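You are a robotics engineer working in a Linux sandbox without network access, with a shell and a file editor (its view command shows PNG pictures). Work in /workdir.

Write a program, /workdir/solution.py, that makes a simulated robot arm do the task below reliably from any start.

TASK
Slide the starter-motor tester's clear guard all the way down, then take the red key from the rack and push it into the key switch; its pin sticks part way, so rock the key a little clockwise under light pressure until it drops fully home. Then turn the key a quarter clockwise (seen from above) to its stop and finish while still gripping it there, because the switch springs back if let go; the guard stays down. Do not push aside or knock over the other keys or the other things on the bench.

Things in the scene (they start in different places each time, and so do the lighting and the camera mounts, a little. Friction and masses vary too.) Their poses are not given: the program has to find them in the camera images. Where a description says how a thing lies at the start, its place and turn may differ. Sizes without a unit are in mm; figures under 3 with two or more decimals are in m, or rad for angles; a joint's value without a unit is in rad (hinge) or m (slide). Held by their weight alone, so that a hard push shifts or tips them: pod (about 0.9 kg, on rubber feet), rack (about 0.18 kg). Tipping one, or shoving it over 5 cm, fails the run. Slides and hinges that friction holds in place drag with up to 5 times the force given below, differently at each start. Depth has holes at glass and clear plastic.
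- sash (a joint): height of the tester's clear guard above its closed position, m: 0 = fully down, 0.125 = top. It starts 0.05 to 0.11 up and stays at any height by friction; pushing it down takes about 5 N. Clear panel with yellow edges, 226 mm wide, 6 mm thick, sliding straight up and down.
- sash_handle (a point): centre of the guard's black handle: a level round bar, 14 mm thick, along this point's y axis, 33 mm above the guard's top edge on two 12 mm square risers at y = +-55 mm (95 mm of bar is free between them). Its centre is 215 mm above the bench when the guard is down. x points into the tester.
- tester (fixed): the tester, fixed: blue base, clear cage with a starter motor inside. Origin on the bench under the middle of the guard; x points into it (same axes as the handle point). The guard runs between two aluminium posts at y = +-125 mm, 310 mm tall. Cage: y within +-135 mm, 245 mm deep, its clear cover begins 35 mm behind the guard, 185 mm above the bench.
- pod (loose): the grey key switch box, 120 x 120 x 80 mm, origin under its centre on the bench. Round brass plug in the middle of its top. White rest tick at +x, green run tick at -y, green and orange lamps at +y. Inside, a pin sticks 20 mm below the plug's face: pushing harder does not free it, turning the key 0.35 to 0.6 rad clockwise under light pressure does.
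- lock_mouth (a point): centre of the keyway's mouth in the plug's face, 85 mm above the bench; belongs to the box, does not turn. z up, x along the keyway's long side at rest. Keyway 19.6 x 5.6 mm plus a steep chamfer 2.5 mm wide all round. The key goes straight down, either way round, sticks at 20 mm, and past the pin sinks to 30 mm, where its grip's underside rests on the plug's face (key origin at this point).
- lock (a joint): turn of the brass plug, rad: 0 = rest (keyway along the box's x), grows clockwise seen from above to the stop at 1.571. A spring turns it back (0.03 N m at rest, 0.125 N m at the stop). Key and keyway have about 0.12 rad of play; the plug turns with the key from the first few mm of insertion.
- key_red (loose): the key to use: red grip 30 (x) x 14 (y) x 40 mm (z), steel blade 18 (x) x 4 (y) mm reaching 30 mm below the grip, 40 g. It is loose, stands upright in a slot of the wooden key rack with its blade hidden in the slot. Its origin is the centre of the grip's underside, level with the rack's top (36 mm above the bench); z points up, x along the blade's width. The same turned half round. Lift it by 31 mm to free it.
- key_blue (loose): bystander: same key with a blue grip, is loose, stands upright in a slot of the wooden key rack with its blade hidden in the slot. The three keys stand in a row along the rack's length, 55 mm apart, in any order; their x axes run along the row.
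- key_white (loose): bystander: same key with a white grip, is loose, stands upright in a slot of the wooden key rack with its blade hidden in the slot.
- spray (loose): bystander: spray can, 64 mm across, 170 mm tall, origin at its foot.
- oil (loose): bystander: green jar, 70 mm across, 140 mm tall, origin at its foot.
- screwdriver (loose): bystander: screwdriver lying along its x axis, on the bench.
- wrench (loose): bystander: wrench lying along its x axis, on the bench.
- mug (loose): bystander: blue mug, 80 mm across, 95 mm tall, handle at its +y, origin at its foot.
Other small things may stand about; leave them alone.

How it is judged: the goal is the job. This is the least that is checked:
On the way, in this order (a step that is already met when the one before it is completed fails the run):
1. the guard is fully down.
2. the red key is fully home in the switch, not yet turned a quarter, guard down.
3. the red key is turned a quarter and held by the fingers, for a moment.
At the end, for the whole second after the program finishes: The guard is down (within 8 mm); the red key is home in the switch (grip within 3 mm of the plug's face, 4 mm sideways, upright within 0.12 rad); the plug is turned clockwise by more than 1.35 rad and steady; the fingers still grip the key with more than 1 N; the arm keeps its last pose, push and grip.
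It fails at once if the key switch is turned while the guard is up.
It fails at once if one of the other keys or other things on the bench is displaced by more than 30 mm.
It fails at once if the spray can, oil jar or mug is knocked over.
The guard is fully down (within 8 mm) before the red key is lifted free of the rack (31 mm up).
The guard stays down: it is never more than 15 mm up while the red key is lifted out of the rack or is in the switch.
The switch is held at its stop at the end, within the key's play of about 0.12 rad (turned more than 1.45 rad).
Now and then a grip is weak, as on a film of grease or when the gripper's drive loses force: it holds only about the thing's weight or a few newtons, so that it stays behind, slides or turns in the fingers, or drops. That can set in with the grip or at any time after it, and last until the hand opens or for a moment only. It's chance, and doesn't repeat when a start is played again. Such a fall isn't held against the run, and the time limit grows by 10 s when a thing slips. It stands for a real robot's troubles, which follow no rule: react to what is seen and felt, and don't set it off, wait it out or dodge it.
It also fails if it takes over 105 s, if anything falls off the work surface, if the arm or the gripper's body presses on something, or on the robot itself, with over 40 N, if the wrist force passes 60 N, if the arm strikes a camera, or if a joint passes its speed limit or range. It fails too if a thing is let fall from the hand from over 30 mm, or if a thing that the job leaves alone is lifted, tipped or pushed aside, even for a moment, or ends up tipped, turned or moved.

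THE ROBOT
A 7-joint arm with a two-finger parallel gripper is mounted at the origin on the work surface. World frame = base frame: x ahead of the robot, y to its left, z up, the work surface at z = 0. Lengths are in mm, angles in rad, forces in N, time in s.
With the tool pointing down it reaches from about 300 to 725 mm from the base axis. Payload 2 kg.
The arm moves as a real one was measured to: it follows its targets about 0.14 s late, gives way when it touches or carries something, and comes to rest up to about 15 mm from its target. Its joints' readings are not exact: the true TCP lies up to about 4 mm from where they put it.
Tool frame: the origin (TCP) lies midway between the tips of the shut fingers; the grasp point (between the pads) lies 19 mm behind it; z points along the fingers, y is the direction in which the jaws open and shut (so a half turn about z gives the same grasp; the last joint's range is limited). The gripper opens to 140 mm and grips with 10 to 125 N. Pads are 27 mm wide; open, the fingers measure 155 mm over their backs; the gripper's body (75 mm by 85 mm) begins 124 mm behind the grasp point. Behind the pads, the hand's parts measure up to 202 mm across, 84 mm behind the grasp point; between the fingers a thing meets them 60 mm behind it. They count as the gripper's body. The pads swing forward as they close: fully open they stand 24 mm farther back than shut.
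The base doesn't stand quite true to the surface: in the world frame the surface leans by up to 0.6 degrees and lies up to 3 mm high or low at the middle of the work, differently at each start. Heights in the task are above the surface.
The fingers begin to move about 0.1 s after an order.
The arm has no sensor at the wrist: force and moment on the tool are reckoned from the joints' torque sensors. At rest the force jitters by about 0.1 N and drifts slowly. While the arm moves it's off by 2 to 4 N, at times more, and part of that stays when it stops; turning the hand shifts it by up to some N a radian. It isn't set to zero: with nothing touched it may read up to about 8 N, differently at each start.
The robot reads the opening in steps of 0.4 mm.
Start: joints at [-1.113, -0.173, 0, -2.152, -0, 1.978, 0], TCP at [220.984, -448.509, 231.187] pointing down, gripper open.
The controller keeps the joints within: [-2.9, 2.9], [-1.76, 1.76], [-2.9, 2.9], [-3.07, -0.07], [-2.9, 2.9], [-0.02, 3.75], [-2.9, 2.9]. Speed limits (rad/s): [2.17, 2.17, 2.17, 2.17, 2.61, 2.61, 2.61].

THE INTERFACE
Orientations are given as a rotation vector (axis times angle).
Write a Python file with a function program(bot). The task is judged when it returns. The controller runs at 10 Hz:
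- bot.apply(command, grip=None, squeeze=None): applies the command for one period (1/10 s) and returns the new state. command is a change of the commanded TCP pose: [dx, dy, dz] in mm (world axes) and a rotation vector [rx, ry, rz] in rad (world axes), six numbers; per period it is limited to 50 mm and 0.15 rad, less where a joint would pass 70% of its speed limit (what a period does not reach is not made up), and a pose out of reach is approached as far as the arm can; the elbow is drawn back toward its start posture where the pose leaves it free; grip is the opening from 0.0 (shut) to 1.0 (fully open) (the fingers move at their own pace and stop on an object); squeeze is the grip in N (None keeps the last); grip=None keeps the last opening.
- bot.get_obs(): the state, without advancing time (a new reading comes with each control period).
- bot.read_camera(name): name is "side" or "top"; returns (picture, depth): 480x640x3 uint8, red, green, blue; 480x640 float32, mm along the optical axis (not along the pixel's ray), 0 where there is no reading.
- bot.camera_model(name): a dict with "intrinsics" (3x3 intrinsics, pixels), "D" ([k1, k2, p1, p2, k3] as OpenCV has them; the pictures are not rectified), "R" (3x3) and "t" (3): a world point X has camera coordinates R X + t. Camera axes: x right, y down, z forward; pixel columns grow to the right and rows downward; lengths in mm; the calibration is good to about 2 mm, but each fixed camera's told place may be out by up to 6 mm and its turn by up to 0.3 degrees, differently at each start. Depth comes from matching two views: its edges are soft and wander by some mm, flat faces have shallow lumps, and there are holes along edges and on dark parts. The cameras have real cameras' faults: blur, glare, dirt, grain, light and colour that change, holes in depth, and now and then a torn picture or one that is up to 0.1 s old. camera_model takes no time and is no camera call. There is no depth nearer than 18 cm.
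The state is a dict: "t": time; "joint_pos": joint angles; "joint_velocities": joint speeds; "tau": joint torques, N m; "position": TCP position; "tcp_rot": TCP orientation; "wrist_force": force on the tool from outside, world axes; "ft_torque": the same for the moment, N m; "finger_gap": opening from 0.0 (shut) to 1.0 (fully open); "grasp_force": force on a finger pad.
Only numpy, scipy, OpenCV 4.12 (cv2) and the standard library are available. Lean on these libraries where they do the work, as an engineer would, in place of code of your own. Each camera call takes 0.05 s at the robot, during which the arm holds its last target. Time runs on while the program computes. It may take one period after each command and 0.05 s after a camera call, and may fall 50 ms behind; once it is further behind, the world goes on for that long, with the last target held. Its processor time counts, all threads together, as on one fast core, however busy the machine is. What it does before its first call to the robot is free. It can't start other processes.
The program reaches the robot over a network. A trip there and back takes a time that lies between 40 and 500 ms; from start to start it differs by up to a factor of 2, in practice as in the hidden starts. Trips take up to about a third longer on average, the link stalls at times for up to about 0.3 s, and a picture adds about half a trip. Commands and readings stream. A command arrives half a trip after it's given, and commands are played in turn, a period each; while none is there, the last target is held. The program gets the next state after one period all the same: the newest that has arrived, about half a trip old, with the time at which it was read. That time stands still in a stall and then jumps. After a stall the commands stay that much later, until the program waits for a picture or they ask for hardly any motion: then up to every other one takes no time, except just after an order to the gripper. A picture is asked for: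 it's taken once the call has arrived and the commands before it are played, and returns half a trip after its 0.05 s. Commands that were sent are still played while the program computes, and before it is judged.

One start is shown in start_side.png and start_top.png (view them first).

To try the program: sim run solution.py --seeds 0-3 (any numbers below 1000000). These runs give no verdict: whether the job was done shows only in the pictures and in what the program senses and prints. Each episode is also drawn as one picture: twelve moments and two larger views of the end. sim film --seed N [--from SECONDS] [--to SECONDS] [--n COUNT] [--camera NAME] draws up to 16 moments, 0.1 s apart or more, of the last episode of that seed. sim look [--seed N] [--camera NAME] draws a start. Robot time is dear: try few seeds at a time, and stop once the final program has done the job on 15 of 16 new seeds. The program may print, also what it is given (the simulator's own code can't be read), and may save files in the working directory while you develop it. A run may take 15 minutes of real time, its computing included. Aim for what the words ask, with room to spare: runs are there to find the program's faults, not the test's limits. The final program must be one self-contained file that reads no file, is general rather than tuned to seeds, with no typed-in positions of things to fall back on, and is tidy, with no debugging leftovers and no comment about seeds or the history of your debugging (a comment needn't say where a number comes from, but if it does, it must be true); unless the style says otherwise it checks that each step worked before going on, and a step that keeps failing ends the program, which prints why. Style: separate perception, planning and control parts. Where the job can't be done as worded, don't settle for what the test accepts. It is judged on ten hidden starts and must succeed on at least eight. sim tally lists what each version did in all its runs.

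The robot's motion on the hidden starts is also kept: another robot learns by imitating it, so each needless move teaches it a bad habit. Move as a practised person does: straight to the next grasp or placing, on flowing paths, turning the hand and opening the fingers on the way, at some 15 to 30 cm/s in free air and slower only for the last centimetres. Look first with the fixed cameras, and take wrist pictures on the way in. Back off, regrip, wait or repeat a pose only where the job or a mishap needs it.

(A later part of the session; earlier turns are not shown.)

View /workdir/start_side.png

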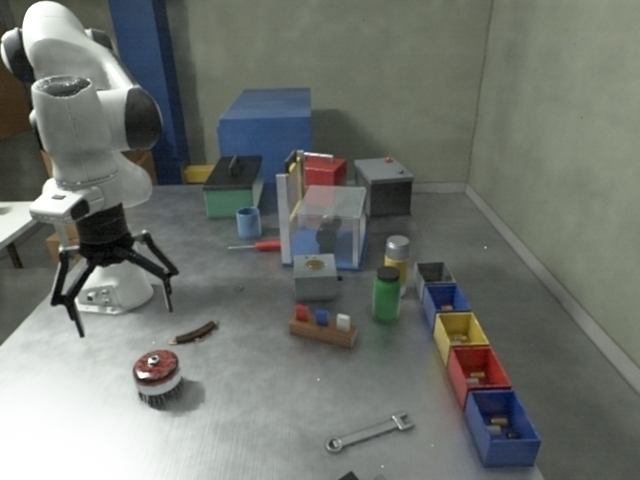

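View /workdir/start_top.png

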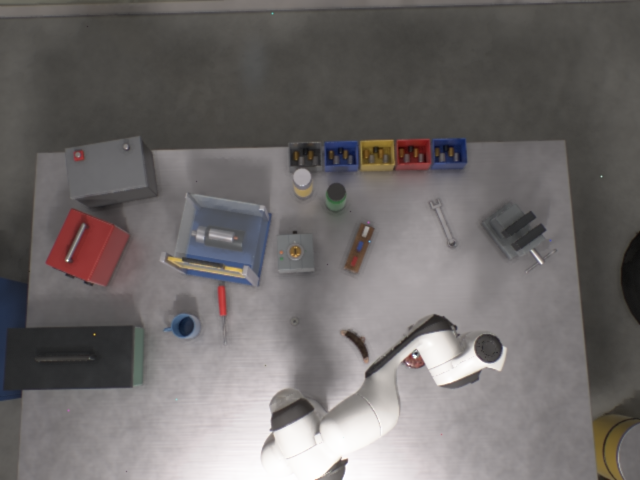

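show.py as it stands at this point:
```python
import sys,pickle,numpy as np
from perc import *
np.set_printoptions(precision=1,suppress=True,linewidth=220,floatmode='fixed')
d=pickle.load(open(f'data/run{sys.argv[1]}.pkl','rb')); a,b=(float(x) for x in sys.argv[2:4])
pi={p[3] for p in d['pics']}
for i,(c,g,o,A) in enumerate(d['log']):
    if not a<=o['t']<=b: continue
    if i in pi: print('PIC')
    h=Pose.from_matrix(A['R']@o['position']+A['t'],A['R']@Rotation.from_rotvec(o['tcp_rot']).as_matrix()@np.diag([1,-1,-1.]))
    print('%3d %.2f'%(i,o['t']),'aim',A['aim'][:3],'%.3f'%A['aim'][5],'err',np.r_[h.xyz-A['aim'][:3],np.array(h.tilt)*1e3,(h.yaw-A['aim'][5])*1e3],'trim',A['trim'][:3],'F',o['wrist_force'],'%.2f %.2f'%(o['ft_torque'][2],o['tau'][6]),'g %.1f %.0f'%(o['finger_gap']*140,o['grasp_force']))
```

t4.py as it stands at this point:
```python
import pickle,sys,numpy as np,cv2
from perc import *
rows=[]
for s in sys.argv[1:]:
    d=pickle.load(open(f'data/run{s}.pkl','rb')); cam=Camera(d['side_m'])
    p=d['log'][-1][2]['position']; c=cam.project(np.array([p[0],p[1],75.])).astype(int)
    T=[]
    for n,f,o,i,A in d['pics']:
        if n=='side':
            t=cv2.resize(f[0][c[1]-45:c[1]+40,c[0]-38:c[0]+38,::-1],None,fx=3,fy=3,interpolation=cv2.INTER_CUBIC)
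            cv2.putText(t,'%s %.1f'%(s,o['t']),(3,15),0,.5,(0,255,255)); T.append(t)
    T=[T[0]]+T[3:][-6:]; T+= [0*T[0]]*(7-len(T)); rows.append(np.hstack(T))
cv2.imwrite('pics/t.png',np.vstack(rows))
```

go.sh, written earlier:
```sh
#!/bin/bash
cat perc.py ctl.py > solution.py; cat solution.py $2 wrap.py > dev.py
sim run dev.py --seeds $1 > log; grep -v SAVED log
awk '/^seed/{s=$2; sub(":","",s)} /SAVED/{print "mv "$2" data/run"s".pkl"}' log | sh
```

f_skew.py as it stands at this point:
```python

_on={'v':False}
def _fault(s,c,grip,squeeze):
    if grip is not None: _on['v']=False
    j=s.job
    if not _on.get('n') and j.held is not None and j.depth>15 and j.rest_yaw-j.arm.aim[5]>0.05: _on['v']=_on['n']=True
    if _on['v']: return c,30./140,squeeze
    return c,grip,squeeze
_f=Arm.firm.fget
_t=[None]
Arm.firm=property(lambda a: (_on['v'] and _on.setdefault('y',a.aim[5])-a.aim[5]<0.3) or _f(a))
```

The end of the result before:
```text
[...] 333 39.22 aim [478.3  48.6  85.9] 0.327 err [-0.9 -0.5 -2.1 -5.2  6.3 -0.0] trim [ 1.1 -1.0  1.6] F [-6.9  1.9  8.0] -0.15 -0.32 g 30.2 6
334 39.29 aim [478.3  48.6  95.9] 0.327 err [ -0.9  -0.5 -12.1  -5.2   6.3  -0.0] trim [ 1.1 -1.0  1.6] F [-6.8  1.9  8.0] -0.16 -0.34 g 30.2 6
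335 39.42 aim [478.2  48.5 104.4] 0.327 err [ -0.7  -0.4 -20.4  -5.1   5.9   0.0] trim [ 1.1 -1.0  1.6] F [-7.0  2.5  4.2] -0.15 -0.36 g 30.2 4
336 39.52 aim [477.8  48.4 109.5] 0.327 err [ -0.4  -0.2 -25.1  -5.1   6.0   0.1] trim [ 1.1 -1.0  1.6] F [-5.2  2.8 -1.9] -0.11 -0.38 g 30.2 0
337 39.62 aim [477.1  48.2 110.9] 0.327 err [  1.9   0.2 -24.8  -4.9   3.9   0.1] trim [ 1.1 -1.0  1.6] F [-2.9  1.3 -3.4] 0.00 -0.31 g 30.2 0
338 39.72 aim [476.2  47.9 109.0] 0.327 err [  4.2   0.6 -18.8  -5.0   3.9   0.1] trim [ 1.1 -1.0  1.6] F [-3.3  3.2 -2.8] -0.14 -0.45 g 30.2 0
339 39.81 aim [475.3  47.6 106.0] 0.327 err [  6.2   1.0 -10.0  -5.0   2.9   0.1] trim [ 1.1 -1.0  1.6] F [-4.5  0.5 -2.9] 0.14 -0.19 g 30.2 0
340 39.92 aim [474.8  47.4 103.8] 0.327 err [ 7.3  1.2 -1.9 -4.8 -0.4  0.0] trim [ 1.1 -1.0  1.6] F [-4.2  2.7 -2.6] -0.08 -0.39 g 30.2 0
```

```bash
cd /workdir && sed -i 's/j.depth>15 and/j.depth>15 and np.linalg.norm((j.arm.hand.xyz-j.mouth)[:2])<8 and/' f_skew.py && ./go.sh 9 f_skew.py; python show.py 9 20.5 40 | awk 'NR%2' | cut -c1-160 | head -70; ./go.sh 2 f_grease.py; ./go.sh 7 f_drop.py; python t4.py 110 9 2 7
python - <<'E'
import cv2,glob,numpy as np
fs=[sorted(glob.glob(f'/workdir/pics/film_*_{s}.png'),key=lambda f:int(f.split('_')[1]))[-1] for s in (110,9,2,7)]
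print(fs)
cv2.imwrite('/workdir/pics/t2.png',np.hstack([cv2.resize(cv2.imread(f)[820:1020,810:950],None,fx=3,fy=3,interpolation=cv2.INTER_CUBIC) for f in fs]))
E
```

View /workdir/pics/t2.png

View /workdir/pics/t.png

```text
seed 9: ran (38.71 s, 1.38 s of it while the program computed)
  peaks (forces smoothed over 0.04 s; joint_speed as a share of its limit): {'wrist_N': 20.0, 'joint_speed': 0.43}
  printed:
    The guard is down: it stopped -1 mm from its nominal height.
    The key has slipped or is not home; trying again.
    The key has slipped or is not home; trying again.
    The key has slipped or is not home; trying again.
    Done: the key sank 9.8 mm in the last rocking; the hand is turned 1.69 rad and grips with 61 N.
seed 9 drawn, picture: /workdir/pics/film_57_9.png
1 run
172 20.52 aim [475.5  47.1  98.4] 0.327 err [  0.9   0.8  10.2  19.6 -10.7  -6.5] trim [0.9 0.4 1.5] F [-4.5 -0.6 -0.0] 0.20 0.46 g 13.0 23
174 20.74 aim [475.5  47.1  98.4] 0.327 err [  1.6   1.1   7.8  20.3 -13.1  -6.3] trim [0.9 0.4 1.5] F [-2.3  1.6 -0.2] -0.08 0.16 g 13.0 24
176 20.86 aim [475.5  47.1  98.4] 0.327 err [  1.7   1.1   7.3  20.6 -13.3  -6.4] trim [0.9 0.4 1.5] F [-2.2  1.1  1.4] -0.04 0.22 g 13.0 24
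PIC
179 21.68 aim [475.5  47.1 105.7] 0.327 err [  1.7   1.1   0.0  21.4 -13.2  -6.8] trim [0.9 0.4 1.5] F [-2.4  1.4  0.4] -0.08 0.19 g 13.0 22
181 21.85 aim [475.5  47.1 105.7] 0.327 err [  1.7   1.1   0.0  21.5 -13.2  -6.8] trim [0.9 0.4 1.5] F [-2.5  1.6  0.2] -0.09 0.18 g 13.0 22
183 22.06 aim [475.5  47.1 105.7] 0.327 err [  1.7   1.1   0.0  21.7 -13.2  -7.0] trim [0.9 0.4 1.5] F [-2.2  1.5 -0.0] -0.09 0.17 g 13.0 22
185 22.24 aim [475.5  47.1 105.7] 0.327 err [  1.7   1.8   0.0  21.9 -13.2  -5.6] trim [0.9 0.4 1.5] F [-3.6  2.4 -1.9] -0.07 0.23 g 40.1 0
187 22.48 aim [475.5  47.1 106.2] 0.327 err [  1.6   2.2  -0.5  22.2 -13.1  -4.8] trim [0.9 0.4 1.5] F [-2.9  2.8 -3.0] -0.11 0.17 g 40.1 0
189 22.66 aim [475.5  47.1 106.8] 0.327 err [  1.6   2.2  -1.2  22.4 -13.1  -4.9] trim [0.9 0.4 1.5] F [-2.6  2.0 -2.6] -0.08 0.23 g 40.1 0
191 22.87 aim [474.9  47.4 107.0] 0.327 err [  2.2   2.1  -1.3  21.9 -13.2  -3.5] trim [ 0.1 -0.8  1.5] F [-3.2  1.3 -2.2] 0.00 0.41 g 40.1 0
193 23.06 aim [474.7  47.5 107.0] 0.327 err [  2.4   2.2  -1.3  21.2 -13.2  -2.3] trim [-0.5 -1.7  1.5] F [-4.3  2.2 -2.5] -0.03 0.35 g 40.1 0
195 23.27 aim [474.7  47.6 107.0] 0.327 err [  2.5   1.2  -1.3  20.8 -13.3  -3.2] trim [-0.6 -1.9  1.5] F [-4.1  3.0 -1.9] -0.10 0.19 g 40.1 0
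197 23.48 aim [474.7  47.6 107.0] 0.327 err [  2.5   0.4  -1.3  20.5 -13.3  -4.4] trim [-1.4 -1.6  1.5] F [-3.5  4.1 -2.8] -0.21 0.05 g 40.1 0
199 23.67 aim [474.7  47.5 107.0] 0.327 err [  2.5   0.6  -1.3  20.6 -13.3  -3.9] trim [-2.6 -1.9  1.5] F [-3.2  3.0 -2.2] -0.14 0.16 g 40.1 0
201 23.88 aim [474.7  47.6 107.0] 0.327 err [  2.4   0.9  -1.3  20.6 -13.0  -3.1] trim [-3.0 -2.5  1.5] F [-4.1  2.3 -2.4] -0.05 0.23 g 40.1 0
203 24.07 aim [474.7  47.5 107.0] 0.327 err [  2.2   0.5  -1.4  20.3 -12.5  -3.5] trim [-3.4 -2.4  1.5] F [-3.6  1.7 -2.7] -0.00 0.23 g 40.1 0
205 24.27 aim [474.7  47.5 107.0] 0.327 err [  2.2   0.1  -1.4  20.1 -12.3  -4.0] trim [-4.3 -2.3  1.5] F [-3.4  1.7 -2.8] -0.03 0.21 g 40.1 0
207 24.45 aim [474.7  47.5 107.0] 0.327 err [  2.1   0.2  -1.4  20.1 -11.9  -3.6] trim [-4.3 -2.3  1.5] F [-2.6  2.4 -2.9] -0.11 0.12 g 40.1 0
209 24.67 aim [474.7  47.5 107.0] 0.327 err [  1.7   0.5  -1.7  20.1 -11.2  -3.0] trim [-4.3 -2.3  1.5] F [-2.7  1.6 -1.6] -0.04 0.20 g 26.4 0
211 24.85 aim [474.7  47.5 107.0] 0.327 err [  1.7   0.4  -1.6  19.9 -11.5  -2.8] trim [-4.3 -2.3  1.5] F [-3.3  1.6 -0.7] -0.02 0.21 g 11.8 60
213 25.07 aim [474.7  47.5 107.0] 0.327 err [  1.7   0.4  -1.6  20.0 -11.5  -2.8] trim [-4.3 -2.3  1.5] F [-4.1  2.0 -0.8] -0.02 0.20 g 11.8 60
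215 25.26 aim [474.7  47.5 100.0] 0.167 err [  1.7   0.4   5.4  20.1 -11.5 157.1] trim [-4.3 -2.3  1.5] F [-4.0  2.2 -0.7] -0.04 0.18 g 11.8 60
217 25.48 aim [474.7  47.5  93.0] 0.007 err [  0.5   0.2  11.5  19.9  -9.3 257.2] trim [-4.3 -2.3  1.5] F [-1.1  1.2 -2.7] -0.03 0.39 g 29.4 0
219 25.66 aim [474.7  47.5  86.0] -0.048 err [ -3.4  -0.2  14.6  19.3  -3.4 180.8] trim [-4.3 -2.3  1.5] F [-3.3  0.8 -2.1] 0.12 0.49 g 30.2 0
221 25.86 aim [474.7  47.5  92.6] -0.073 err [-5.0 -0.5  2.5 19.0 -4.4 82.9] trim [-4.3 -2.3  1.5] F [-3.8  0.9 -3.4] 0.15 0.49 g 30.2 0
223 26.07 aim [474.7  47.5  91.2] -0.073 err [-5.6 -0.7 -2.8 18.8 -3.2 20.6] trim [-4.3 -2.3  1.5] F [-1.9  3.2 -1.9] -0.10 0.22 g 30.2 0
225 26.27 aim [474.7  47.5  91.2] -0.073 err [-5.3 -0.7 -2.8 18.8 -3.2  5.7] trim [-4.3 -2.3  1.5] F [-3.2  2.1 -1.8] 0.08 0.46 g 30.2 0
227 26.48 aim [474.7  47.5  91.2] -0.073 err [-5.3 -0.7 -2.8 18.8 -3.2  3.7] trim [-4.3 -2.3  1.5] F [-2.5  2.7 -2.0] 0.00 0.39 g 39.3 0
229 26.68 aim [474.7  47.5  93.7] -0.067 err [-5.3 -0.7 -5.3 18.8 -3.2 -2.5] trim [-4.3 -2.3  1.5] F [-2.8  2.5 -2.1] 0.03 0.44 g 40.1 0
231 26.88 aim [474.7  47.5 101.2] -0.053 err [ -5.3  -0.7 -12.8  18.8  -3.2 -16.3] trim [-4.3 -2.3  1.5] F [-3.0  2.7 -2.1] 0.03 0.35 g 40.1 0
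233 27.07 aim [474.7  47.5 109.0] -0.037 err [ -4.9  -0.6 -20.3  18.7  -4.0 -31.7] trim [-4.3 -2.3  1.5] F [-3.0  2.3 -1.2] 0.04 0.07 g 40.1 0
235 27.27 aim [474.7  47.5 109.7] -0.026 err [ -2.5  -0.3 -16.6  17.3  -6.7 -40.4] trim [-4.3 -2.3  1.5] F [-4.7  0.6 -1.7] 0.29 0.00 g 40.1 0
237 27.46 aim [474.7  47.5 107.2] -0.023 err [ -1.5   0.4  -7.0  16.1  -8.6 -37.8] trim [-4.3 -2.3  1.5] F [-0.5  2.7 -4.1] -0.14 -0.52 g 40.1 0
239 27.68 aim [474.6  47.5 107.0] -0.023 err [ -1.3   0.7  -4.0  16.0 -10.6 -28.2] trim [-3.7 -2.6  1.5] F [-1.9  1.2 -2.0] 0.04 -0.35 g 40.1 0
241 27.86 aim [474.6  47.5 107.0] -0.023 err [ -1.3   0.5  -4.0  15.9 -10.6 -25.6] trim [-3.7 -2.6  1.5] F [-1.5  0.9 -3.2] 0.04 -0.36 g 40.1 0
243 28.07 aim [474.6  47.5 107.0] -0.023 err [ -1.3   0.2  -4.0  15.8 -10.7 -23.1] trim [-3.7 -2.6  1.5] F [-3.4  1.1 -3.6] 0.13 -0.25 g 28.3 0
245 28.27 aim [474.6  47.5 107.0] -0.023 err [ -2.2  -0.9  -4.3  13.6  -8.0 -19.6] trim [-3.7 -2.6  1.5] F [-3.2  0.9 -1.7] 0.17 -0.21 g 11.8 60
247 28.46 aim [474.6  47.5 107.0] -0.023 err [ -2.2  -0.9  -4.3  13.5  -7.9 -19.3] trim [-3.7 -2.6  1.5] F [-2.5  1.1 -0.7] 0.12 -0.29 g 11.8 60
249 28.67 aim [474.6  47.5 102.7] -0.048 err [-2.2 -0.9  0.0 13.6 -7.9  5.6] trim [-3.7 -2.6  1.5] F [-1.9  1.7 -2.0] 0.02 -0.31 g 14.1 1
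251 28.88 aim [474.6  47.5 102.7] -0.048 err [-2.2 -1.1 -0.0 13.6 -7.9  5.2] trim [-3.7 -2.6  1.5] F [-2.0  1.7 -2.4] 0.07 0.33 g 14.5 1
253 29.07 aim [474.6  47.5 102.7] -0.048 err [-2.2 -1.1 -0.0 13.6 -7.9  5.2] trim [-3.7 -2.6  1.5] F [-2.1  1.9 -3.2] 0.07 0.34 g 14.5 1
255 29.27 aim [474.6  47.5 102.7] -0.048 err [-2.1 -1.2 -0.0 13.7 -7.9  5.0] trim [-3.7 -2.6  1.5] F [-2.2  1.9 -2.8] 0.02 0.31 g 26.7 0
257 29.47 aim [474.6  47.5 103.4] -0.047 err [-2.1 -1.9 -0.6 13.8 -8.0  2.3] trim [-3.7 -2.6  1.5] F [-2.6  1.6 -2.9] 0.07 0.33 g 40.1 0
259 29.65 aim [474.6  47.5 107.7] -0.039 err [-2.1 -2.1 -4.9 13.8 -8.0 -5.4] trim [-3.7 -2.6  1.5] F [-2.5  0.5 -2.2] 0.15 0.40 g 40.1 0
261 29.87 aim [474.6  47.5 109.9] -0.030 err [ -2.1  -1.9  -7.2  13.8  -8.0 -14.7] trim [-3.7 -2.6  1.5] F [-3.1  0.7 -2.4] 0.17 0.31 g 40.1 0
263 30.05 aim [474.6  47.5 107.7] -0.023 err [ -2.1  -1.6  -5.0  13.8  -7.9 -20.3] trim [-3.7 -2.6  1.5] F [-2.3  1.3 -2.9] 0.07 0.03 g 40.1 0
265 30.27 aim [474.6  47.5 107.0] -0.023 err [ -2.2  -0.9  -4.3  13.9  -7.9 -19.5] trim [-3.7 -2.6  1.5] F [-2.6  2.0 -2.1] 0.05 -0.22 g 40.1 0
267 30.47 aim [474.6  47.5 107.0] -0.023 err [ -2.2  -0.6  -4.3  13.9  -7.9 -18.8] trim [-2.0 -2.0  1.5] F [-3.0  2.0 -2.0] 0.06 -0.23 g 40.1 0
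269 30.67 aim [474.6  47.5 107.0] -0.023 err [ -2.2  -0.5  -4.3  13.9  -7.9 -18.6] trim [-1.6 -2.0  1.5] F [-3.0  2.3 -1.8] 0.06 -0.28 g 40.1 0
271 30.87 aim [474.6  47.5 107.0] -0.023 err [ -2.2  -0.1  -4.3  13.9  -7.9 -17.7] trim [-1.5 -2.1  1.5] F [-2.4  2.1 -1.3] 0.02 -0.38 g 40.1 0
273 31.07 aim [474.6  47.5 107.0] -0.023 err [ -2.2   0.0  -4.3  13.9  -7.9 -14.7] trim [-0.3 -2.1  1.5] F [-2.5  2.8 -1.6] -0.00 -0.41 g 40.1 0
275 31.27 aim [474.6  47.5 107.0] -0.023 err [ -2.2  -0.2  -4.3  14.0  -7.9 -11.7] trim [ 0.4 -2.0  1.5] F [-2.9  3.1 -2.3] -0.02 -0.41 g 40.1 0
277 31.47 aim [474.6  47.5 107.0] -0.023 err [-2.1 -0.2 -4.2 14.0 -8.1 -9.4] trim [ 0.6 -1.9  1.5] F [-4.5  2.9 -0.6] 0.11 -0.29 g 40.1 0
279 31.68 aim [474.6  47.5 107.0] -0.023 err [-1.6 -0.1 -3.8 14.1 -9.0 -7.3] trim [ 1.2 -1.9  1.5] F [-3.9  2.3 -1.9] 0.11 -0.30 g 40.1 0
281 31.87 aim [474.6  47.5 107.0] -0.023 err [-1.4 -0.0 -3.6 14.2 -9.5 -5.7] trim [ 1.2 -1.9  1.5] F [-4.2  1.5 -3.0] 0.19 -0.20 g 40.1 0
283 32.08 aim [474.6  47.5 107.0] -0.023 err [ -1.0  -0.0  -3.3  14.2 -10.1  -4.7] trim [ 1.2 -1.9  1.5] F [-2.7  2.0 -3.8] 0.05 -0.34 g 28.3 0
285 32.27 aim [474.6  47.5 107.0] -0.023 err [-1.6 -0.9 -3.3 12.7 -8.1 -1.9] trim [ 1.2 -1.9  1.5] F [-3.9  2.3 -4.2] 0.12 -0.27 g 11.8 60
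287 32.47 aim [474.6  47.5 107.0] -0.023 err [-1.6 -0.9 -3.3 12.7 -8.1 -1.7] trim [ 1.2 -1.9  1.5] F [-3.1  2.1 -5.1] 0.09 -0.29 g 13.0 25
289 32.67 aim [474.6  47.5 107.0] -0.023 err [-1.6 -0.9 -3.3 12.7 -8.1 -1.8] trim [ 1.2 -1.9  1.5] F [-3.2  2.1 -3.6] 0.10 -0.28 g 13.8 6
291 32.88 aim [474.6  47.5 107.0] -0.023 err [-1.6 -0.9 -3.3 12.7 -8.1 -1.8] trim [ 1.2 -1.9  1.5] F [-3.1  2.0 -3.6] 0.10 -0.28 g 13.8 6
293 33.08 aim [474.6  47.5 107.0] -0.023 err [-1.6 -0.9 -3.3 12.7 -8.1 -1.8] trim [ 1.2 -1.9  1.5] F [-3.1  1.9 -3.5] 0.08 -0.28 g 13.8 6
295 33.27 aim [474.6  47.5 107.0] -0.023 err [-1.6 -0.9 -3.3 12.7 -8.1 -1.8] trim [ 1.2 -1.9  1.5] F [-3.0  1.7 -3.7] 0.11 -0.26 g 13.8 6
297 33.48 aim [474.6  47.5 107.0] -0.023 err [-1.6 -0.9 -3.3 12.7 -8.1 -1.8] trim [ 1.2 -1.9  1.5] F [-3.0  1.7 -3.8] 0.11 -0.26 g 13.8 6
299 33.67 aim [474.6  47.5 107.0] -0.023 err [-1.5 -0.7 -3.2 12.8 -8.4 -1.5] trim [ 1.2 -1.9  1.5] F [-2.4  2.3 -2.3] 0.02 -0.31 g 27.9 0
301 33.84 aim [474.6  47.5 107.0] -0.023 err [-1.4 -0.6 -3.2 12.8 -8.4 -1.2] trim [ 1.2 -1.9  1.5] F [-2.7  2.0 -2.4] 0.05 -0.26 g 27.9 0
303 34.08 aim [474.6  47.5 107.0] -0.023 err [-1.4 -0.6 -3.2 12.7 -8.4 -1.1] trim [ 1.2 -1.9  1.5] F [-4.1  0.2 -0.5] 0.21 -0.21 g 18.7 8
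305 34.27 aim [474.6  47.5 107.0] -0.023 err [-1.8 -0.8 -3.2 12.6 -7.2 -0.6] trim [ 1.2 -1.9  1.5] F [-2.8  0.9 -3.8] 0.11 -0.27 g 11.8 60
307 34.44 aim [474.6  47.5 103.5] -0.048 err [-1.8 -0.8  0.3 12.6 -7.2 24.4] trim [ 1.2 -1.9  1.5] F [-2.8  0.9 -3.9] 0.10 -0.25 g 11.8 60
309 34.67 aim [474.6  47.5  96.5] -0.098 err [-1.8 -0.8  7.3 12.6 -7.2 74.3] trim [ 1.2 -1.9  1.5] F [-2.8  1.1 -3.9] 0.08 -0.07 g 11.8 60
seed 2: ran (29.93 s, 1.68 s of it while the program computed)
  peaks (forces smoothed over 0.04 s; joint_speed as a share of its limit): {'wrist_N': 23.12, 'joint_speed': 0.42}
  printed:
    The guard is down: it stopped -2 mm from its nominal height.
    The key has slipped or is not home; trying again.
    Done: the key sank 10.1 mm in the last rocking; the hand is turned 1.70 rad and grips with 60 N.
seed 2 drawn, picture: /workdir/pics/film_58_2.png
1 run
seed 7: ran (31.25 s, 1.54 s of it while the program computed)
  peaks (forces smoothed over 0.04 s; joint_speed as a share of its limit): {'wrist_N': 20.69, 'joint_speed': 0.42}
  printed:
    The guard is down: it stopped +1 mm from its nominal height.
    The key has slid out of the fingers; looking for it in the switch.
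    Done: the key sank 10.1 mm in the last rocking; the hand is turned 1.69 rad and grips with 61 N.
seed 7 drawn, picture: /workdir/pics/film_59_7.png
1 run
['/workdir/pics/film_55_110.png', '/workdir/pics/film_57_9.png', '/workdir/pics/film_58_2.png', '/workdir/pics/film_59_7.png']
```

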